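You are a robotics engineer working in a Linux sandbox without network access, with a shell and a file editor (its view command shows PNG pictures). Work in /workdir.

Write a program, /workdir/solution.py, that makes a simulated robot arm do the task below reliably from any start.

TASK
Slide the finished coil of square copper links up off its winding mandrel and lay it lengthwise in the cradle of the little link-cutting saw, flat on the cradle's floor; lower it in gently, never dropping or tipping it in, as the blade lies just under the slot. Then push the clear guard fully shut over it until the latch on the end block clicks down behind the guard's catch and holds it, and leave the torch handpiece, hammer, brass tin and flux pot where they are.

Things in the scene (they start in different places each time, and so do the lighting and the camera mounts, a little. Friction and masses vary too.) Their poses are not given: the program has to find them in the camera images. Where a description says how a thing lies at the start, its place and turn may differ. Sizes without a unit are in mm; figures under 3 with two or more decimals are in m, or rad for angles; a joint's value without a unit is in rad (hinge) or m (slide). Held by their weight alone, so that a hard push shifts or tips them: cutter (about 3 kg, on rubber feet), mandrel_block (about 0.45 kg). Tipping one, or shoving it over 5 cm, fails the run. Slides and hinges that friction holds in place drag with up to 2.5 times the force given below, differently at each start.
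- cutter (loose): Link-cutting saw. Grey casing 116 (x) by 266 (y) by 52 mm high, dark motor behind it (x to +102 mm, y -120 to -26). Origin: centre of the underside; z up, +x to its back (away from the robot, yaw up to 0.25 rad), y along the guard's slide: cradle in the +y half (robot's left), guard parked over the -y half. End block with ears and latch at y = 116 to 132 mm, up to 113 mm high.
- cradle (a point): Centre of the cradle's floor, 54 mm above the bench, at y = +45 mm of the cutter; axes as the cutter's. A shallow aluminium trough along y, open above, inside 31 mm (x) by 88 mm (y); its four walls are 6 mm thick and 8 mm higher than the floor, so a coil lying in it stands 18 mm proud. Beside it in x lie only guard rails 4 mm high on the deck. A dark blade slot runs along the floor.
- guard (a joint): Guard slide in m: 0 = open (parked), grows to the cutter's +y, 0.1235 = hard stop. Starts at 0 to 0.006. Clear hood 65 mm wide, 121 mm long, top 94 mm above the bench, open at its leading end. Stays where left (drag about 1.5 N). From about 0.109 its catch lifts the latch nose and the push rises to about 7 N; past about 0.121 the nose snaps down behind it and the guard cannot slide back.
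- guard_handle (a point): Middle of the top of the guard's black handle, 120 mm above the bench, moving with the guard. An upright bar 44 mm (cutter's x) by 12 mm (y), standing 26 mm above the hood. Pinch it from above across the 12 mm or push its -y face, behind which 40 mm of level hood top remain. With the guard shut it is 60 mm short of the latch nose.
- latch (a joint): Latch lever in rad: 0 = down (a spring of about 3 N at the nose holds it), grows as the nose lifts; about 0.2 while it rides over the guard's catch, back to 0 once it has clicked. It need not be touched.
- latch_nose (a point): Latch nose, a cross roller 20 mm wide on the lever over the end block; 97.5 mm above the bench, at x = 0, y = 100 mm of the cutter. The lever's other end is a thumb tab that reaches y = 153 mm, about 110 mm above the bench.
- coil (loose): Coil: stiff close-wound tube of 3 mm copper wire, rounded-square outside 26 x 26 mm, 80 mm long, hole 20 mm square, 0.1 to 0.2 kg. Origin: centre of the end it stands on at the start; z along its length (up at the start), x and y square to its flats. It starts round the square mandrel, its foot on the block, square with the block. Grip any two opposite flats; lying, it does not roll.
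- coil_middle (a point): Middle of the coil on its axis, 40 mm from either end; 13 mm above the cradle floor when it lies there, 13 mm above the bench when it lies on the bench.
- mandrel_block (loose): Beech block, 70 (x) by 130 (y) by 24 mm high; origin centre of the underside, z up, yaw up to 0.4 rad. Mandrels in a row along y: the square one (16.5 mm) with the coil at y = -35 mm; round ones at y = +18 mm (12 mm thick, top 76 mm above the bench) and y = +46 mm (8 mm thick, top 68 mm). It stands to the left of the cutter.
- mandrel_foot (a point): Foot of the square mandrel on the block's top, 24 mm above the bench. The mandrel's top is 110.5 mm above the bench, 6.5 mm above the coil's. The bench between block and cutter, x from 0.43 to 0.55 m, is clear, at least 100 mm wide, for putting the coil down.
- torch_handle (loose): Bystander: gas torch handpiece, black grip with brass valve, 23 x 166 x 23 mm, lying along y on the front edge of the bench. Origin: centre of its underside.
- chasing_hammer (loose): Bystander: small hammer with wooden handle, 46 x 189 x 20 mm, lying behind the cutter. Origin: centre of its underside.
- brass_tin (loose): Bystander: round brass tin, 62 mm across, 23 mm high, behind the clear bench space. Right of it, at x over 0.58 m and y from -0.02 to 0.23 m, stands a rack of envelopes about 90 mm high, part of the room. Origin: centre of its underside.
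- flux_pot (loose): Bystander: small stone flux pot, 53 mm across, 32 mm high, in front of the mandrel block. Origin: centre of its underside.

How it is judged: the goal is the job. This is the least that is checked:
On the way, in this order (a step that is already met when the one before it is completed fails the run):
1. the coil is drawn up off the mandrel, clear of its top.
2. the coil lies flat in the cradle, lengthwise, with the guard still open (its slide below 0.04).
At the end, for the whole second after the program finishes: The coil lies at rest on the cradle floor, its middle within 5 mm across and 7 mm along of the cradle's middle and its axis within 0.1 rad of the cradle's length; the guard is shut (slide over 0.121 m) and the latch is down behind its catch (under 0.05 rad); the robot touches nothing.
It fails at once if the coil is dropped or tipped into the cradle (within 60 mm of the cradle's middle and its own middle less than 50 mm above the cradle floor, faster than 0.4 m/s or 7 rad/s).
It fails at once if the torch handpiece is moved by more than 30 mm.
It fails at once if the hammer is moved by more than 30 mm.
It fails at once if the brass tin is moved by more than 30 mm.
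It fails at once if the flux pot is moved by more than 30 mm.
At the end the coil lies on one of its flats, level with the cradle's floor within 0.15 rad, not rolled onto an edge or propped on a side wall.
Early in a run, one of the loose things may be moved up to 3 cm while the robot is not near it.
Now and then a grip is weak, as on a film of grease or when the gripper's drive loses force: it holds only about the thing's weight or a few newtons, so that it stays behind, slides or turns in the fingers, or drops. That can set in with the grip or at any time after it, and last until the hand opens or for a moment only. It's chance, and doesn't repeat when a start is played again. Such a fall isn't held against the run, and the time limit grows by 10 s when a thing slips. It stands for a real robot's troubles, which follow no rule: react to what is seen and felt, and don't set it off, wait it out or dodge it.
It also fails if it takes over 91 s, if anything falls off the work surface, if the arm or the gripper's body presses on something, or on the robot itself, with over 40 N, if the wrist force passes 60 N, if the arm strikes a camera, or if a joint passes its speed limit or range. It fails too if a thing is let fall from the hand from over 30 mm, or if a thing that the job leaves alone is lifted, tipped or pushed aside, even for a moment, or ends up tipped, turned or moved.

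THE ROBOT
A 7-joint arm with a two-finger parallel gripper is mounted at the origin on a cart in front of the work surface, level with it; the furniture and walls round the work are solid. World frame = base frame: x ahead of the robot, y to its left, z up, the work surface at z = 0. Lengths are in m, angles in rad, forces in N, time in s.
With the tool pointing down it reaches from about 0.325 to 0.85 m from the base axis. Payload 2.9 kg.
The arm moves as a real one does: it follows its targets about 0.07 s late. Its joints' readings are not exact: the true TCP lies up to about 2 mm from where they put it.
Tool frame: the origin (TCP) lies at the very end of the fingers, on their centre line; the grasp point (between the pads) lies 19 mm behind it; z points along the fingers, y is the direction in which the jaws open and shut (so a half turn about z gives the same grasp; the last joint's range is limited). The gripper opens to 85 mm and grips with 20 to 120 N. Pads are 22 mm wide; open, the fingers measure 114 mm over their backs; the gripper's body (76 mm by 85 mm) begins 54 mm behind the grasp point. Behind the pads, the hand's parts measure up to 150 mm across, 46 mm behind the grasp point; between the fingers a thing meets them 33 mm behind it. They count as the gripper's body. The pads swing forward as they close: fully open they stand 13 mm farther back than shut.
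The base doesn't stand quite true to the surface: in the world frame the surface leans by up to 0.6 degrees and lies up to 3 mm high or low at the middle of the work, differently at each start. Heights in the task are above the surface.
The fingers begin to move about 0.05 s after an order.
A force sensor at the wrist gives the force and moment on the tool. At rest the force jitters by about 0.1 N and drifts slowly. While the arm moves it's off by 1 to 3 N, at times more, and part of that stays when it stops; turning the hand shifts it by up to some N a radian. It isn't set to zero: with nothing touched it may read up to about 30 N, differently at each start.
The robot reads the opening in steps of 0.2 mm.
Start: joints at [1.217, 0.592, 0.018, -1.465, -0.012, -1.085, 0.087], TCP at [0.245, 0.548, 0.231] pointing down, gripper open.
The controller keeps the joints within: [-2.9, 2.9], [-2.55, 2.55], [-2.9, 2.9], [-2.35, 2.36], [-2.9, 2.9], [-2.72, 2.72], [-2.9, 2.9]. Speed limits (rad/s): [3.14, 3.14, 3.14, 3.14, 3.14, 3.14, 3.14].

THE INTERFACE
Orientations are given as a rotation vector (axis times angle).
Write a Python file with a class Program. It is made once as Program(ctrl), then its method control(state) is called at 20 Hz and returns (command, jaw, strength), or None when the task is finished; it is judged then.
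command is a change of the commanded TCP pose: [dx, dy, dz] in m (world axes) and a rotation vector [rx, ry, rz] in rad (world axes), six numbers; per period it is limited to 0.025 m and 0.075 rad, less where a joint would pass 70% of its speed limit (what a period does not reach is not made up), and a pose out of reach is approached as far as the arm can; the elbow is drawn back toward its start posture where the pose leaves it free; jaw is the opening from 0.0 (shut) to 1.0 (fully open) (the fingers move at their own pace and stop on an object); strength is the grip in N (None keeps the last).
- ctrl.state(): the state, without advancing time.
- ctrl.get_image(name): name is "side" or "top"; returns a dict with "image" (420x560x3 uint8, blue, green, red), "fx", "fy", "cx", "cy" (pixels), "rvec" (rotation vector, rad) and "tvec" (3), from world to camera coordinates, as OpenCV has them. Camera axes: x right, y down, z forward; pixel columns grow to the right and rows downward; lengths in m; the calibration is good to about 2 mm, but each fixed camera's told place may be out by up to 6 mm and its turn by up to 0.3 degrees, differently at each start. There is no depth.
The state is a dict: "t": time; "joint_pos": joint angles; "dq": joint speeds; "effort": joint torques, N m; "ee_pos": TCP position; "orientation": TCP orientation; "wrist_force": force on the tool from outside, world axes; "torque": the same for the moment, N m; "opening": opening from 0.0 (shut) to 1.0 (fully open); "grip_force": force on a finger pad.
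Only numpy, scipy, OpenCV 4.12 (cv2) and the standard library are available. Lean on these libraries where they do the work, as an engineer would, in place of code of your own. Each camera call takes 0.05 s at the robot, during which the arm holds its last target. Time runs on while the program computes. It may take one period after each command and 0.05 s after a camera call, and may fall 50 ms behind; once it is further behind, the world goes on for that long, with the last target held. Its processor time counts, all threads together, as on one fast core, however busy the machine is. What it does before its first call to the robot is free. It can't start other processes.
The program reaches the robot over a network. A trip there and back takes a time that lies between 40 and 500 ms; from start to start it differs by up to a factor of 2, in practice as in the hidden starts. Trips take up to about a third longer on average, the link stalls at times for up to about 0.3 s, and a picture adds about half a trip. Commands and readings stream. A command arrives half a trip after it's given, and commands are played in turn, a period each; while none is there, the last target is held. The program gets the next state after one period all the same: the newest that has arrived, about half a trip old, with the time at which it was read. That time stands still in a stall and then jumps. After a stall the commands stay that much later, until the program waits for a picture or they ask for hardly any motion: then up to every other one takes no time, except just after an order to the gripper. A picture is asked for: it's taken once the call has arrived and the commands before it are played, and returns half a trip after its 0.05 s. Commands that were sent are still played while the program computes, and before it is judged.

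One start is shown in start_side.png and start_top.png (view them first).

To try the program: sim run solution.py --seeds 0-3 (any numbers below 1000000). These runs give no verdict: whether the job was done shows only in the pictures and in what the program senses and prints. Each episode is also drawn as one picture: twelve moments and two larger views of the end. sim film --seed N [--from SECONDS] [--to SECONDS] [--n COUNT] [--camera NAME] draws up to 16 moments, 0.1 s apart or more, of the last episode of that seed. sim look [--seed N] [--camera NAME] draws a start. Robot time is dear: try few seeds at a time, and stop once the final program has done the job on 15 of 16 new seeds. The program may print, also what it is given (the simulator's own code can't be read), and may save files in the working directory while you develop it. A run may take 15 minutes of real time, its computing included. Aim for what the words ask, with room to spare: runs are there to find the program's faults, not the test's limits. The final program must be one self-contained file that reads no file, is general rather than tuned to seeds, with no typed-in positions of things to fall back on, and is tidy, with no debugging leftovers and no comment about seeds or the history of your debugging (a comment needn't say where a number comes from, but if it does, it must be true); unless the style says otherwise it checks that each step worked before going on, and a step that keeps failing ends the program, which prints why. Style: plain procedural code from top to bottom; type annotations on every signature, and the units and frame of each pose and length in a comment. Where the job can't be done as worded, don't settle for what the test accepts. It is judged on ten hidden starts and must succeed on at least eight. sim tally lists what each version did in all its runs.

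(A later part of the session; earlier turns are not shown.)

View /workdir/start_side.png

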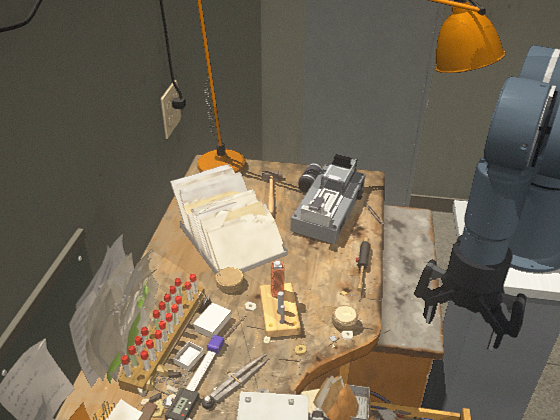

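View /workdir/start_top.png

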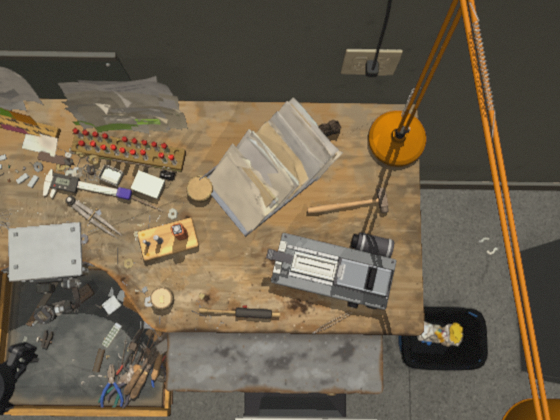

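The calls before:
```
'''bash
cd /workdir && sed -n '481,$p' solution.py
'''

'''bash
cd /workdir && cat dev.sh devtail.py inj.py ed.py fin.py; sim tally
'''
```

```text
def find_on_mandrel(views: list[View]) -> tuple[Array, Array]:
    """Poses of the coil, standing on its mandrel, and of the block."""
    nominal = MANDREL_FOOT[2] + COIL_LENGTH / 2  # m, world z of the coil's middle on a true bench
    coil, _ = fit_coil(views, pose(spot_copper(views), np.eye(3)), UP[None])
    block = fit_block(views[0], at_height(coil, nominal))
    mandrels = [(-10, 10, -45, -25, 104, 111), *BLOCK_SOLIDS[2:]]  # mm, block frame: their parts in sight
    for _ in range(2):
        coil, overlap = fit_coil(views, pose(coil[:3, 3], block[:3, :3]), NO_AXES, [(block, mandrels)])
        coil = at_height(coil, nominal + np.clip(coil[2, 3] - nominal, -BENCH_PLAY, BENCH_PLAY))
        block = fit_block(views[0], coil)
    if overlap < 0.3:
        raise Failure("no coil is to be seen on the mandrel")
    return coil, block


def find_anywhere(views: list[View], block: Array, cutter: Array) -> Array:
    """Pose of the coil wherever it has come to rest."""
    middle = spot_copper(views)
    covers = [(cutter, CUTTER_SOLIDS[5:])]
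    flat = turn([0, np.pi / 2, 0])
    fits = [fit_coil(views, pose(middle, turn(yaw * UP) @ rest), UP[None], covers)
            for rest, yaw in [(np.eye(3), 0), (np.eye(3), 0.8), (flat, 0), (flat, 0.8), (flat, 1.6), (flat, 2.4)]]
    coil, overlap = max(fits, key=lambda fit: fit[1])
    if is_on_mandrel(coil, block):
        return find_on_mandrel(views)[0]
    propped, propped_overlap = fit_coil(views, coil, np.array([UP, coil[:3, 1]]), covers)
    if max(overlap, propped_overlap) < 0.3:
        raise Failure("the coil is nowhere to be seen")
    return propped if propped_overlap > overlap + 0.05 else coil


# ---------------------------------------------------------------- planning

def clearance(tcp: Array, gap: float, block: Array, cutter: Array) -> float:
    """Least distance in m from the hand at a pose to the bench, block, cutter and rack."""
    points = from_frame(tcp, np.vstack([
        np.array(list(product(np.linspace(s[0], s[1], 3), np.linspace(s[2], s[3], 9), np.linspace(s[4], s[5], 7))))
        for s in hand_solids(gap)]) * MM)
    distances = [points[:, 2].min() - block[2, 3]]
    for frame, solids in ((block, BLOCK_SOLIDS), (cutter, CUTTER_SOLIDS), (upright(RACK_PLACE), RACK_SOLIDS)):
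        local = into_frame(frame, points)
        for solid in np.array(solids) * MM:
            outside = np.maximum(solid[0::2] - local, local - solid[1::2])
            distances.append((np.linalg.norm(np.maximum(outside, 0), axis=1) + np.minimum(outside.max(axis=1), 0)).min())
    return float(min(distances))


def joint_room(joints: Array, route: list[Array]) -> float:
    """Least room in rad to a joint limit along a route of TCP poses, by a model of the controller.

    It is negative if a pose is out of reach or brings the wrist near the wall.
    """
    room = np.inf
    for goal in route:
        path = np.linspace(hand_values(arm_frames(joints)[0]), hand_values(goal), 12)
        for values in [*path[1:], path[-1]]:
            tcp, points, axes = arm_frames(joints)
            jacobian = np.c_[np.cross(axes, tcp[:3, 3] - points), axes].T
            inverse = jacobian.T @ np.linalg.inv(jacobian @ jacobian.T + 1e-3 * np.eye(6))
            elbow = (np.eye(7) - inverse @ jacobian) @ (ELBOW_PULL * (START_JOINTS - joints))
            joints = joints + inverse @ pose_change(tcp, hand_pose(values)) + elbow
            room = min(room, (JOINT_LIMITS - np.abs(joints)).min())
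        tcp, points, _ = arm_frames(joints)
        if np.linalg.norm(pose_change(tcp, goal)[:3]) > 0.01 or points[5, 0] > WRIST_MAX_X:
            return -1.0
    return float(room)


def approach_to(grasp: Array, coil: Array) -> Array:
    """TCP pose from which the open hand goes straight to a grasp."""
    if is_standing(coil):
        return shifted(grasp, 0.08 * UP - 0.04 * grasp[:3, 2] * [1, 1, 0])
    return shifted(grasp, 0.045 * UP)


def overhead(tcp: Array) -> Array:
    """TCP pose at travel height over a pose, leaning less so that the wrist keeps clear of the lamp."""
    return at_height(hand_pose(hand_values(tcp) * [1, 1, 1, 0.4, 0.4, 1]), TRAVEL_HEIGHT)


def grasps(coil: Array, angle: float) -> list[Array]:
    """Downward TCP poses with the pads on two flats and the fingers at an angle in rad to the coil's axis."""
    poses = []
    for end, quarter, flip in product((1, -1), range(4), (1, -1)):
        along = end * coil[:3, 2]
        inward = turn(quarter * np.pi / 2 * along) @ coil[:3, 0]
        fingers, jaws = np.cos(angle) * along + np.sin(angle) * inward, flip * np.cross(along, inward)
        # m: this far along and short of the axis, the pads bear on the coil's middle and clear the cradle's walls
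        ahead, short = 0.0105 * np.cos(angle), TIP_HEIGHT + 0.011 * np.cos(angle) - COIL_WIDTH / 2
        if fingers[2] < -0.5 and abs(jaws[2]) < 0.5:
            poses.append(pose(coil[:3, 3] + ahead * along - short * inward,
                              np.c_[np.cross(jaws, fingers), jaws, fingers]))
    return poses


# ---------------------------------------------------------------- the robot

@dataclass
class Robot:
    ctrl: Any
    state: dict = field(default_factory=dict)
    target: Array = field(default_factory=lambda: arm_frames(START_JOINTS)[0])  # commanded TCP pose
    gap: float = FULL_GAP  # m, commanded
    holding: bool = False
    corrections: dict = field(default_factory=lambda: {"top": np.zeros(2), "side": np.zeros(2)})  # px


def tcp_of(robot: Robot) -> Array:
    """Measured TCP pose."""
    return pose(robot.state["ee_pos"], turn(robot.state["orientation"]))


def gap_of(robot: Robot) -> float:
    """Measured gap between the pads in m."""
    return float(robot.state["opening"] * FULL_GAP)


def step_to(robot: Robot, goal: Array) -> Steps:
    """One period's move to a TCP pose close by; notices a coil that has left the fingers."""
    change, robot.target = pose_change(robot.target, goal), goal
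    yield change
    if robot.holding and gap_of(robot) < COIL_WIDTH - 0.006:
        raise Retry("the coil slipped out of the fingers")


def wait(robot: Robot, seconds: float) -> Steps:
    end = robot.state["t"] + seconds
    while robot.state["t"] < end:
        yield from step_to(robot, robot.target)


def glide(robot: Robot, goal: Array, speed: float = 0.3) -> Steps:
    """Send a smooth straight move to a TCP pose; the top speed is in m/s."""
    start, end = hand_values(robot.target), hand_values(goal)
    seconds = max(1.5 * np.linalg.norm((end - start)[:3]) / speed, 1.5 * np.linalg.norm((end - start)[3:]) / 1.15,
                  np.sqrt(6 * np.linalg.norm((end - start)[:3]) / 0.8), 0.2)
    for u in np.linspace(0, 1, int(seconds / PERIOD) + 2)[1:]:
        yield from step_to(robot, hand_pose(start + (end - start) * u * u * (3 - 2 * u)))


def move(robot: Robot, goal: Array, speed: float = 0.3) -> Steps:
    """Move to a TCP pose and come to rest there; the top speed is in m/s."""
    for _ in range(3):
        yield from glide(robot, goal, speed)
        start = away = robot.state["t"]  # s; away: when the hand was last seen off its goal
        while robot.state["t"] < start + 1.4:
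            yield from step_to(robot, robot.target)
            error, now = pose_change(tcp_of(robot), goal), robot.state["t"]
            miss = max(np.linalg.norm(error[:3]), 0.15 * np.linalg.norm(error[3:]))  # m
            if miss > (0.0015 if now < start + 0.8 else 0.003):
                away = now
            elif now > away + 0.17:
                return
        robot.target = tcp_of(robot)  # the controller has dropped part of the move
    raise Failure("the arm does not get to where it is sent")


def open_hand(robot: Robot, gap: float) -> Steps:
    """Open the fingers to a gap in m."""
    robot.gap, robot.holding, start = gap, False, robot.state["t"]
    while gap_of(robot) < gap - 0.003:
        if robot.state["t"] > start + 3.0:
            raise Failure("the fingers do not open")
        yield from step_to(robot, robot.target)


def close_hand(robot: Robot) -> Steps:
    """Close the fingers until they stop."""
    robot.gap, start, opened, before = 0.0, robot.state["t"], gap_of(robot), np.inf
    while before - gap_of(robot) > 0.0003 or (gap_of(robot) > opened - 0.003 and robot.state["t"] < start + 1.5):
        before = gap_of(robot)
        yield from wait(robot, 0.12)


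def grip_is_firm(robot: Robot) -> bool:
    return bool(robot.state["grip_force"] > GRIP_FORCE / 3)


def creep(robot: Robot, direction: Array, distance: float, speed: float, stop: Callable[[list], bool],
          careful: float = 0.0) -> Steps:
    """Creep up to a distance in m along a world direction at a speed in m/s; returns whether stop ended it.

    Stop gets the resisting forces so far in N. The last careful m go at touching speed. The target
    waits while no new reading comes, so that a stall in the link cannot build up force.
    """
    origin, baseline, forces = robot.target, robot.state["wrist_force"].copy(), []
    travel, start, last_time = 0.0, robot.state["t"], -1.0
    deadline = start + distance / speed + careful / TOUCH_SPEED + 1.5
    while robot.state["t"] < deadline:
        reached = (robot.state["ee_pos"] - origin[:3, 3]) @ direction
        forces.append((baseline - robot.state["wrist_force"]) @ direction)
        if stop(forces):
            yield from step_to(robot, shifted(origin, reached * direction))
            return True
        if reached > distance - 0.0015:
            break
        if robot.state["t"] > last_time and travel < reached + 0.012:
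            slow = travel > distance - careful
            travel = min(travel + (TOUCH_SPEED if slow else speed) * PERIOD, distance)
            if slow and robot.state["t"] > start + 1.0:  # once joint friction has settled, steer out what error is left
                off_line = robot.state["ee_pos"] - origin[:3, 3] - reached * direction  # m, world
                robot.target = shifted(robot.target, 0.07 * off_line)
        last_time = robot.state["t"]
        yield from step_to(robot, shifted(origin, travel * direction))
    return False


def press(robot: Robot, direction: Array, distance: float, speed: float, force: float, careful: float = 0.0) -> Steps:
    """Creep until a force in N resists; returns whether one did."""
    return (yield from creep(robot, direction, distance, speed, lambda forces: forces[-1] > force, careful))


def look(robot: Robot, name: str, align: bool = False) -> View:
    """A camera's view. With align, correct the camera so that it sees the pads where the arm has them."""
    view = make_view(robot.ctrl.get_image(name), robot.corrections[name])
    robot.state = robot.ctrl.state()
    tcp = tcp_of(robot)
    sight = into_frame(tcp, np.linalg.inv(view.camera)[:3, 3])  # m, tool frame: the camera's place
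    if align and abs(sight[0]) > 0.15 * np.linalg.norm(sight):
        shift, score = match_shift(view, pad_marks(gap_of(robot), np.sign(sight[0])), tcp, 7)
        if score > 0.22:
            robot.corrections[name] += shift
    hide_robot(view, robot.state["joint_pos"], gap_of(robot))
    return view


def look_both(robot: Robot, align: bool = False) -> list[View]:
    return [look(robot, "top", align), look(robot, "side", align)]


# ---------------------------------------------------------------- the job

@dataclass
class Scene:
    """Latest known poses."""
    coil: Array
    block: Array
    cutter: Array
    cutter_view: View | None = None  # a clear top view of it, taken since the job got under way


def in_cradle(scene: Scene) -> bool:
    """Whether the coil is between the cradle's walls, and so on its floor."""
    across, along, up = into_frame(scene.cutter, scene.coil[:3, 3]) - CRADLE_SEAT  # m, cutter frame
    skew = np.linalg.norm(np.cross(scene.coil[:3, 2], scene.cutter[:3, 1]))  # rad
    return bool(abs(across) < 0.0033 and abs(along) < 0.0048 and abs(up) < 0.009 and skew < 0.08)


def clear_spot(scene: Scene, z: float) -> Array:
    """World point in m at height z over the free strip of bench between block and cutter."""
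    latch_tab = from_frame(scene.cutter, np.array([0, 0.153, 0]))
    block_end = from_frame(scene.block, np.array([0, -0.065, 0]))
    return np.array([0.485, (latch_tab[1] + block_end[1]) / 2, z])


def can_grip(robot: Robot, scene: Scene, coil: Array, grasp: Array, gap: float, room: float) -> bool:
    """Whether the arm reaches a grasp of the coil, and the hand, open to a gap in m, has room in m there."""
    approach = approach_to(grasp, coil)
    lifted = shifted(grasp, (0.1 if is_standing(coil) else 0.04) * UP)
    return (min(clearance(tcp, gap, scene.block, scene.cutter) for tcp in (grasp, (grasp + approach) / 2)) > room
            and joint_room(robot.state["joint_pos"], [approach, grasp, lifted]) > 0.08)


def choose_grasp(robot: Robot, scene: Scene) -> tuple[Array, float]:
    """TCP pose and gap in m for gripping the coil, with room round the hand and within the arm's reach.

    A grip that will not do for the cradle is taken only where the usual one cannot be had.
    """
    def effort(grasp: Array) -> float:
        laid = laying_pose(np.linalg.inv(grasp) @ scene.coil, grasp[:3, 3], scene.cutter[:3, 1])
        spins = [hand_values(tcp)[5] for tcp in (robot.target, grasp, laid)]
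        return 0.1 * np.abs(np.diff(spins)).sum() - grasp[:3, 2] @ heading

    # The favoured heading of the fingers (world), other angles in degrees, and places in m along the coil.
    if is_standing(scene.coil):
        heading, angles, places = [2, 1, 0], [45, 35], [0, 0.015 * np.sign(scene.coil[2, 2])]
    else:
        heading, angles, places = [0.3, 1, 0], [72, 90, 40], [0, 0.02, -0.02, 0.033, -0.033]
    for place, (gap, room), angle in product(places, ((CLEAR_GAP, 0.006), (0.036, 0.001)),
                                             (GRIP_ANGLE, *np.radians(angles))):
        for grasp in sorted(grasps(shifted(scene.coil, place * scene.coil[:3, 2]), angle), key=effort):
            if can_grip(robot, scene, scene.coil, grasp, gap, room):
                return grasp, gap
    raise Failure("the hand cannot get at the coil where it is")


def go_over(robot: Robot, goal: Array) -> Steps:
    """Send a move to a TCP pose by way of the travel height."""
    if robot.target[2, 3] < 0.13:
        yield from glide(robot, shifted(robot.target, 0.03 * UP))
        yield from glide(robot, overhead(robot.target))
    if goal[2, 3] < 0.12:
        yield from glide(robot, overhead(goal), 0.4)
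    yield from glide(robot, goal, 0.4)


def survey(robot: Robot, scene: Scene) -> Steps:
    """Take the empty hand out of the cameras' way and find the cutter again; returns both views."""
    yield from go_over(robot, hand_pose(np.array([0.31, 0.33, 0.22, 0, 0, hand_values(robot.target)[5] / 2])))
    top, side = look_both(robot)
    cutter = fit_cutter(top, scene.cutter)
    scene.cutter, scene.cutter_view = shifted(cutter, cutter_offset(top, side, cutter)[0]), top
    return [top, side]


def centred(held: Array) -> Array:
    """The coil's pose in the tool frame, put midway between the pads and square to them."""
    return pose(held[:3, 3] * [1, 0, 1], turn([0, np.arctan2(held[0, 2], held[2, 2]), 0]))


def grip_coil(robot: Robot, scene: Scene) -> Steps:
    """Close the fingers on the coil; returns its pose in the tool frame."""
    grasp, robot.gap = choose_grasp(robot, scene)
    yield from go_over(robot, approach_to(grasp, scene.coil))
    for tries_left in (2, 1, 0):
        if not is_on_mandrel(scene.coil, scene.block):
            break
        yield from move(robot, robot.target)
        scene.coil, scene.block = find_on_mandrel(look_both(robot, align=True))
        grasp, robot.gap = choose_grasp(robot, scene)
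        if np.linalg.norm((approach_to(grasp, scene.coil) - robot.target)[:2, 3]) < 0.02:
            break
        if not tries_left:
            raise Failure("the coil does not stay in one place")
        yield from go_over(robot, approach_to(grasp, scene.coil))
    if is_standing(scene.coil):
        yield from glide(robot, approach_to(grasp, scene.coil))
        yield from move(robot, grasp, 0.12)
    else:
        yield from move(robot, shifted(grasp, 0.028 * UP), 0.12)
        if (yield from press(robot, -UP, 0.028, 0.025, 7.0)):
            raise Retry("the fingers met something on the way to the coil")
    gap = robot.gap
    yield from close_hand(robot)
    if not grip_is_firm(robot):
        yield from open_hand(robot, gap)
        yield from close_hand(robot)
    if not -0.005 < gap_of(robot) - COIL_WIDTH < 0.002:
        raise Retry("the fingers did not close on the coil's flats")
    robot.holding = True
    return centred(np.linalg.inv(tcp_of(robot)) @ scene.coil)


def see_held(robot: Robot, views: list[View], held: Array) -> Array:
    """Pose of the coil in the tool frame, given where it last was in that frame."""
    tcp = tcp_of(robot)
    guess = tcp @ held
    axes = np.array([tcp[:3, 1]])
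    unturned = fit_coil(views, guess, NO_AXES)
    fits = [fit_coil(views, unturned[0], axes)]
    if fits[0][1] < 0.6:
        fits += [fit_coil(views, pose(guess[:3, 3] - sag * UP, turn(angle * axes[0]) @ guess[:3, :3]), axes)
                 for sag, angle in ((0.03, 0), (0.015, 0.8), (0.015, 1.6), (0.015, 2.4))]  # m, rad
    coil, overlap = max(fits, key=lambda fit: fit[1])
    if overlap < 0.25:
        raise Failure("the fingers hold something, but no coil is to be seen in them")
    turned = np.linalg.norm(np.cross(coil[:3, 2], guess[:3, 2])) > 0.16  # rad: more than the fit's scatter
    return centred(np.linalg.inv(tcp) @ (coil if turned or unturned[1] < overlap - 0.1 else unturned[0]))


def leave_block(robot: Robot, scene: Scene) -> Steps:
    """Bring the hand over the free strip of bench and look at the cutter from above.

    The hand stands up before it spins, or the wrist would flip. It leans a little to the left, out of the view.
    """
    spot = clear_spot(scene, max(robot.target[2, 3], TRAVEL_HEIGHT)) + [0, 0.03, 0]
    yield from glide(robot, hand_pose(np.r_[spot, -0.2, 0.0, hand_values(robot.target)[5]]), 0.18)
    scene.cutter_view = look(robot, "top")
    scene.cutter = fit_cutter(scene.cutter_view, scene.cutter)


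def lift_coil(robot: Robot, scene: Scene, held: Array) -> Steps:
    """Lift the gripped coil, off the mandrel if it is on it; returns its pose in the tool frame."""
    if not is_on_mandrel(scene.coil, scene.block):
        yield from glide(robot, shifted(robot.target, 0.04 * UP), 0.12)
        yield from glide(robot, overhead(robot.target))
        return held
    grasp, lift = robot.target, MANDREL_LENGTH + 0.018  # m
    if (yield from press(robot, UP, 0.012, 0.01, 25.0)):  # a slow start, so that joint friction does not swerve the hand
        raise Retry("the coil sticks on the mandrel")
    yield from move(robot, shifted(grasp, lift * UP), 0.06)
    for tries_left in (2, 1, 0):
        held = see_held(robot, look_both(robot, align=True), held)
        rise = (tcp_of(robot) @ held)[2, 3] - scene.coil[2, 3]  # m; less than the hand's if the coil has slid
        if rise > MANDREL_LENGTH + 0.008:
            yield from leave_block(robot, scene)
            return held
        if tries_left:
            yield from move(robot, shifted(robot.target, min(lift - rise, 0.05) * UP), 0.05)
    yield from press(robot, -UP, rise + 0.005, 0.025, 6.0, 0.012)
    raise Retry("the coil does not come off the mandrel")


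def laying_pose(held: Array, middle: Array, along: Array) -> Array:
    """TCP pose that has the held coil level, its middle at a world point in m and the fingers leaning along."""
    axis = held[:3, 2] * np.sign(held[2, 2])  # tool frame, away from the hand
    down = np.cross(axis, [0, 1, 0])
    down *= np.sign(down[2]) / np.linalg.norm(down)
    rotation = np.c_[along, -UP, np.cross(along, -UP)] @ np.c_[axis, down, np.cross(axis, down)].T
    return pose(middle - rotation @ held[:3, 3], rotation)


def fits_cradle(scene: Scene, held: Array) -> bool:
    """Whether the coil, at this pose in the tool frame, can be laid in with the hand clear of the cutter."""
    seat = from_frame(scene.cutter, CRADLE_SEAT)
    tcp = laying_pose(held, seat, scene.cutter[:3, 1])
    tips = from_frame(tcp, np.array([[0.011, 0, 0], [-0.011, 0, 0]]))[:, 2].min() - seat[2] + COIL_WIDTH / 2  # m
    lean = np.arccos(-tcp[2, 2])
    return bool(0.008 < tips < 0.02 and np.radians(24) < lean < np.radians(44)
                and clearance(tcp, CLEAR_GAP, scene.block, scene.cutter) > 0.003)


def touch_down(robot: Robot, goal: Array, margin: float) -> Steps:
    """Lower the coil gently over a TCP pose, which is right to within a margin in m.

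    Returns how many m above that pose it touched, or None if it did not.
    """
    yield from glide(robot, at_height(goal, robot.target[2, 3]))
    if not (yield from press(robot, -UP, robot.target[2, 3] - goal[2, 3] + margin, 0.016, 5.0, 2 * margin)):
        return None
    return float(robot.target[2, 3] - goal[2, 3])


def put_on_bench(robot: Robot, scene: Scene, held: Array) -> Steps:
    """Put a badly held coil on the free strip of bench, lying or else standing, where it can be gripped well."""
    bench = scene.block[2, 3]  # m, world z
    headings = np.radians([90, 60, 30, 120, 0, -30, -60, 150, 180, -90])  # of the fingers, world
    for regrip, stand, heading, aside in product((True, False), (0, 1), headings, (0.0, 0.03)):
        along = turn(heading * UP)[:, 0]
        middle = clear_spot(scene, bench + (COIL_LENGTH if stand else COIL_WIDTH) / 2) + [0, aside, 0]
        rotation = turn(stand * np.pi / 2 * np.cross(along, -UP)) @ laying_pose(held, middle, along)[:3, :3]
        goal = pose(middle - rotation @ held[:3, 3], rotation)
        above, coil = at_height(goal, robot.target[2, 3]), goal @ held
        beside_block = (into_frame(scene.block, from_frame(coil, COIL_CORNERS))[:, 1] < -0.08).all()
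        if (goal[2, 2] < -0.5 and beside_block and clearance(goal, CLEAR_GAP, scene.block, scene.cutter) > 0.003
                and joint_room(robot.state["joint_pos"], [above, goal]) > 0.08
                and (not regrip or any(can_grip(robot, scene, coil, grasp, CLEAR_GAP, 0.01)
                                       for grasp in grasps(coil, GRIP_ANGLE)))):
            yield from glide(robot, above)
            yield from move(robot, shifted(goal, 0.016 * UP), 0.2)
            if (yield from touch_down(robot, goal, 0.011)) is None and grip_is_firm(robot):
                raise Failure("the coil does not touch the bench")
            return
    raise Failure("the coil sits badly in the fingers and cannot be put down")


def seat_coil(robot: Robot, goal: Array, cutter: Array) -> Steps:
    """Lower the coil onto the cradle's floor, a little to one side if it lands on a wall; returns whether it is in."""
    for aside in ((0, 0), (0, -3), (0, 3), (2.5, 0), (-2.5, 0)):  # mm, cutter frame
        height = yield from touch_down(robot, shifted(goal, cutter[:3, :2] @ aside * MM), 0.009)
        if height is None or height > 0.012:
            return False
        if height < 0.0035:
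            return True
        yield from move(robot, shifted(robot.target, 0.008 * UP))
    return False


def lay_in_cradle(robot: Robot, scene: Scene, held: Array) -> Steps:
    """Carry the coil, at a pose in the tool frame, to the cradle and lay it in; if it is badly held, put it down.

    At the cradle the elbow hides everything from the top camera. So that camera measures the cutter
    and the held coil beforehand, and the side camera makes the last correction.
    """
    def over_seat(height: float) -> Array:  # TCP pose with the coil this many m above its seat
        return laying_pose(held, from_frame(scene.cutter, CRADLE_SEAT) + height * UP, scene.cutter[:3, 1])

    spot = clear_spot(scene, TRAVEL_HEIGHT)
    for _ in range(2):
        if not fits_cradle(scene, held):
            break
        yield from move(robot, pose(spot, over_seat(0)[:3, :3]))
        held = see_held(robot, look_both(robot, align=True), held)
        scene.cutter = fit_cutter(scene.cutter_view, scene.cutter, 4)  # the same view, newly aligned
        if not (fits_cradle(scene, held) and grip_is_firm(robot)):
            break

        yield from glide(robot, overhead(over_seat(0)))
        yield from move(robot, over_seat(0.03), 0.12)
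        side = look(robot, "side", align=True)
        height, across = cutter_offset(scene.cutter_view, side, scene.cutter)
        expected = tcp_of(robot) @ held
        seen, overlap = fit_coil([side], expected, NO_AXES, [(scene.cutter, CUTTER_SOLIDS[5:])], UP[None])
        print('hover', height * 1e3, across * 1e3, (seen[2, 3] - expected[2, 3]) * 1e3, overlap)
        if abs(seen[2, 3] - expected[2, 3]) > 0.005 or overlap < 0.5:  # it has shifted in the fingers: measure anew
            yield from glide(robot, overhead(robot.target))
            continue
        if np.linalg.norm(across) < 0.007 and abs(height[2]) < 0.012:
            scene.cutter = shifted(scene.cutter, height + across)
            if (yield from seat_coil(robot, shifted(over_seat(0), scene.cutter[:3, :3] @ AIM_TRIM), scene.cutter)):
                return
            yield from glide(robot, over_seat(0.03), 0.12)
        yield from glide(robot, overhead(robot.target))
        break
    yield from put_on_bench(robot, scene, held)


def latch_clicked(forces: list[float]) -> bool:
    """Whether the push in N has built up over the latch's nose and fallen away again."""
    return max(forces) > 2.5 and forces[-1] < max(forces) - 4.0


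def push_guard(robot: Robot, cutter: Array, slide: float) -> Steps:
    """Straddle the handle, at this slide in m, and push the guard past the latch's click to its stop."""
    def hand_at(slide: float, z: float, lean: float) -> Array:  # m; m, cutter frame; rad, away from the lamp
        place = from_frame(cutter, np.array([0, HANDLE_OPEN_Y + slide, z]))
        return hand_pose(np.r_[place, -lean * cutter[:2, 0], yaw_of(cutter)])

    robot.gap = 0.034
    play = (robot.gap - 0.012) / 2  # m from either pad to the handle when it is midway
    lean = 0.15 if slide < 0.06 else 0.0
    yield from glide(robot, hand_at(slide - 0.001, 0.15, lean), 0.4)
    yield from move(robot, hand_at(slide - 0.001, 0.13, lean), 0.12)
    if (yield from press(robot, -UP, 0.026, 0.025, 7.0)):
        raise Failure("the fingers do not go round the guard's handle")
    ramp = max(slide - 0.004, 0.102)  # m of slide, just short of where the catch meets the latch
    yield from move(robot, hand_at(ramp + play, 0.105, 0.0), 0.1)
    slope = (cutter[:3, 1] - 0.15 * UP) / np.hypot(1, 0.15)  # slightly down, to keep the cutter on its feet
    yield from creep(robot, slope, 0.131 - ramp, 0.01, lambda forces: latch_clicked(forces) or forces[-1] > 14.0)
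    yield from wait(robot, 0.2)
    yield from press(robot, slope, 0.006, 0.008, 5.0)
    yield from glide(robot, shifted(robot.target, -play * cutter[:3, 1]))


def job(robot: Robot) -> Steps:
    views = look_both(robot)
    scene = Scene(*find_on_mandrel(views), fit_cutter(views[0], spot_cutter(views[0])))
    for _ in range(6):
        try:
            held = yield from grip_coil(robot, scene)
            held = yield from lift_coil(robot, scene, held)
            yield from lay_in_cradle(robot, scene, held)
        except Retry as trouble:
            print(f"{robot.state['t']:.1f} s: {trouble}")
        yield from open_hand(robot, robot.gap or CLEAR_GAP)
        views = yield from survey(robot, scene)
        scene.coil = find_anywhere(views, scene.block, scene.cutter)
        if in_cradle(scene):
            break
    else:
        raise Failure("the coil could not be laid in the cradle")
    slide = guard_slide(views[0], scene.cutter)
    for _ in range(3):
        yield from push_guard(robot, scene.cutter, slide)
        views = yield from survey(robot, scene)
        slide = guard_slide(views[0], scene.cutter)
        if slide > GUARD_LATCHED:
            break
    else:
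        raise Failure("the guard does not latch")
    print(f"{robot.state['t']:.1f} s: the coil is in the cradle and the guard is latched")


class Program:
    def __init__(self, ctrl: Any) -> None:
        self.robot = Robot(ctrl)
        self.steps = job(self.robot)

    def control(self, state: dict) -> tuple[Array, float, float] | None:
        self.robot.state = state
        try:
            return next(self.steps), self.robot.gap / FULL_GAP, GRIP_FORCE
        except Failure as failure:
            print(f"stopped: {failure}")
        except StopIteration:
            pass
        return None
```

```text
cat solution.py devtail.py $2 > dev.py; sim run dev.py --seeds $1


# ---- development logging
import pickle as _pk, time as _tm, inspect as _ins
np.set_printoptions(precision=1, suppress=True, linewidth=200)
_L = {'st': [], 'looks': [], 'ev': []}
_R = []
def _t(): return _R[0].state['t']
def _say(*a): print('%5.1f' % _t(), *a)
def _hv(T):
    v = hand_values(T); return '%s lean %s spin %.2f' % (v[:3] * 1e3, np.degrees(v[3:5]), v[5])
def _wrap(n, fmt):
    f = globals()[n]
    if _ins.isgeneratorfunction(f):
        def g(*a, **k):
            r = yield from f(*a, **k); _say(n, fmt(a, r)); return r
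    else:
        def g(*a, **k):
            r = f(*a, **k); _say(n, fmt(a, r)); return r
    globals()[n] = g
def _held(h): return '%s ang %.1f' % (h[:3, 3] * 1e3, np.degrees(np.arccos(abs(h[2, 2]))))
_ov = []
_fc = fit_coil
def fit_coil(*a, **k):
    r = _fc(*a, **k); _ov.append(round(r[1], 2)); _L['ev'].append((len(_L['looks']), 'coil', r[0], [v.centre+v.correction for v in a[0]])); return r
_ms = match_shift
def match_shift(*a, **k):
    r = _ms(*a, **k); _ov.append('%s:%.2f' % (r[0], r[1])); return r
_mb = match_on_bench
def match_on_bench(*a, **k):
    r = _mb(*a, **k); _ov.append('b%.2f' % r[1]); return r
def _o():
    s = ' '.join(map(str, _ov)); _ov.clear(); return ' | ' + s
_wrap('fit_cutter', lambda a, r: '%s %.3f' % (r[:3, 3] * 1e3, yaw_of(r)) + _o())
_wrap('find_on_mandrel', lambda a, r: '%s %.3f' % (r[0][:3, 3] * 1e3, yaw_of(r[1])) + _o())
_wrap('find_anywhere', lambda a, r: '%s axis %s' % (r[:3, 3] * 1e3, r[:3, 2] * 100) + _o())
_wrap('see_held', lambda a, r: _held(r) + _o())
_wrap('grip_coil', lambda a, r: _held(r) + ' gap %.1f F %.0f' % (gap_of(a[0]) * 1e3, a[0].state['grip_force']))
_wrap('choose_grasp', lambda a, r: _hv(r[0]) + ' gap %.3f' % r[1])
_wrap('guard_slide', lambda a, r: '%.1f' % (r * 1e3))
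_wrap('creep', lambda a, r: '%s %s' % (r, a[0].state['ee_pos'] * 1e3))
_wrap('touch_down', lambda a, r: '%s goal %s' % (r and round(r * 1e3, 1), _hv(a[1])))
_wrap('in_cradle', lambda a, r: '%s %s' % (r, (into_frame(a[0].cutter, a[0].coil[:3, 3]) - CRADLE_SEAT) * 1e3) + _o())
class _C:
    def __init__(s, c): s.c = c
    def state(s): return s.c.state()
    def get_image(s, n):
        i = s.c.get_image(n); _L['looks'].append((n, i, s.c.state())); return i
_P = Program
class Program(_P):
    def __init__(s, ctrl):
        super().__init__(_C(ctrl)); _R.append(s.robot)
    def control(s, st):
        try: r = super().control(st)
        except Exception:
            import traceback; print(traceback.format_exc()); r = None
        _L['st'].append((st, s.robot.target.copy(), s.robot.gap))
        if st['t'] > 89.5: r = None
        if r is None:
            k = '%05d' % (abs(_L['looks'][0][1]['tvec'][0]) * 1e6 % 1e5); print('log', k)
            _pk.dump(_L, open('data/run_%s.pkl' % k, 'wb'))
        return r

_PLAN = {'80341': ('side', None), '63567': ('drop', 'view'), '03639': ('drop', 'lift'), '94744': ('drop', 'hover')}
_D = {}
def _key(): return '%05d' % (abs(_L['looks'][0][1]['tvec'][0]) * 1e6 % 1e5)
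_g = grasps
def grasps(coil, angle):
    r = _g(coil, angle)
    if _PLAN.get(_key(), (0,))[0] == 'side' and is_standing(coil): r = [g for g in r if g[1, 2] > 0.5]
    return r
_P2 = Program
class Program(_P2):
    def control(s, st):
        r = super().control(st)
        kind, when = _PLAN.get(_key(), (0, 0)); p = st['ee_pos']
        if r and kind == 'drop':
            if 't' not in _D and s.robot.holding and {'view': p[1] < 0.21, 'lift': p[2] > 0.11, 'hover': p[1] < 0 and p[2] < 0.115, 'over': p[1] < 0.06, 'top': p[2] > 0.155}[when]:
                _D['t'] = st['t']; _say('INJECT drop', p)
            if 't' in _D and st['t'] < _D['t'] + 0.45: r = (r[0], 0.4, r[2])
        return r
s=open('solution.py').read()
def rep(a,b):
    global s
    assert s.count(a)==1,(a,s.count(a));s=s.replace(a,b)
def between(a,b,new):
    global s
    i=s.index(a);j=s.index(b,i);s=s[:i]+new+s[j:]
def save(): open('solution.py','w').write(s)
from util import *
import solution as S,sys
np.set_printoptions(precision=1,suppress=True,linewidth=200);o=[]
for k in sys.argv[1:]:
    L=pickle.load(open('data/run_%s.pkl'%k,'rb'));e=L['ev'][-1];row=[]
    v=S.make_view(L['looks'][e[0]-2][1],np.zeros(2));v.centre=e[3][0]
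    c=S.fit_cutter(v,S.at_height(S.spot_cutter(v),e[2][2,3]-.067))
    for sh,z in ((L['looks'][e[0]-2][1],.074),(L['looks'][-2][1],.074)):
        X,Y=np.meshgrid(np.arange(.04,-.04,-.0003),np.arange(.135,-.03,-.0003),indexing='ij')
        uv=S.project(v,S.from_frame(c,np.dstack([X,Y,X*0+z]))).astype('f4');a=cv2.remap(sh['image'],uv,None,cv2.INTER_CUBIC)
        if not row:
            cv2.rectangle(a,(int(50/.3),int(27/.3)),(int(130/.3),int(53/.3)),(0,255,0))
            b,g,r=cv2.split(a.astype('f4'));m=np.clip(r-b-15,0,60);cop=np.clip(cv2.split(cv2.remap(sh['image'],uv,None,cv2.INTER_CUBIC).astype('f4'))[2]-b-15,0,60)*(abs(X)<.022)*(Y<.1)*(Y>-.008)
            print(k,(cop*X).sum()/cop.sum()*1e3,(cop*Y).sum()/cop.sum()*1e3-45)
        row.append(a)
    o.append(np.hstack(row))
cv2.imwrite('z.png',np.vstack(o))
version 1, cap.py: 2 runs, on seeds 0-1; peak wrist force 1 N, highest fall 0 mm, largest shift of a thing to be left alone 0 mm
version 2, exp1.py: 1 runs, on seeds 0; peak wrist force 4 N, highest fall 0 mm, largest shift of a thing to be left alone 0 mm
version 3, cap.py: 12 runs, on seeds 2-13; peak wrist force 1 N, highest fall 0 mm, largest shift of a thing to be left alone 0 mm
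version 4, dev.py: 1 runs, on seeds 0; peak wrist force 6 N, highest fall 0 mm, largest shift of a thing to be left alone 0 mm
version 5, dev.py: 1 runs, on seeds 0; peak wrist force 16 N, highest fall 0 mm, largest shift of a thing to be left alone 0 mm
version 6, dev.py: 1 runs, on seeds 0; peak wrist force 18 N, highest fall 1 mm, largest shift of a thing to be left alone 0 mm
version 7, dev.py: 2 runs, on seeds 0,10; peak wrist force 35 N, highest fall 0 mm, largest shift of a thing to be left alone 0 mm
version 8, dev.py: 4 runs, on seeds 1-4; peak wrist force 15 N, highest fall 0 mm, largest shift of a thing to be left alone 0 mm
version 9, dev.py: 4 runs, on seeds 5-8; peak wrist force 16 N, highest fall 0 mm, largest shift of a thing to be left alone 0 mm
version 10, dev.py: 4 runs, on seeds 9,11-13; peak wrist force 28 N, highest fall 95 mm, largest shift of a thing to be left alone 0 mm
The program as it stands hasn't run.
```

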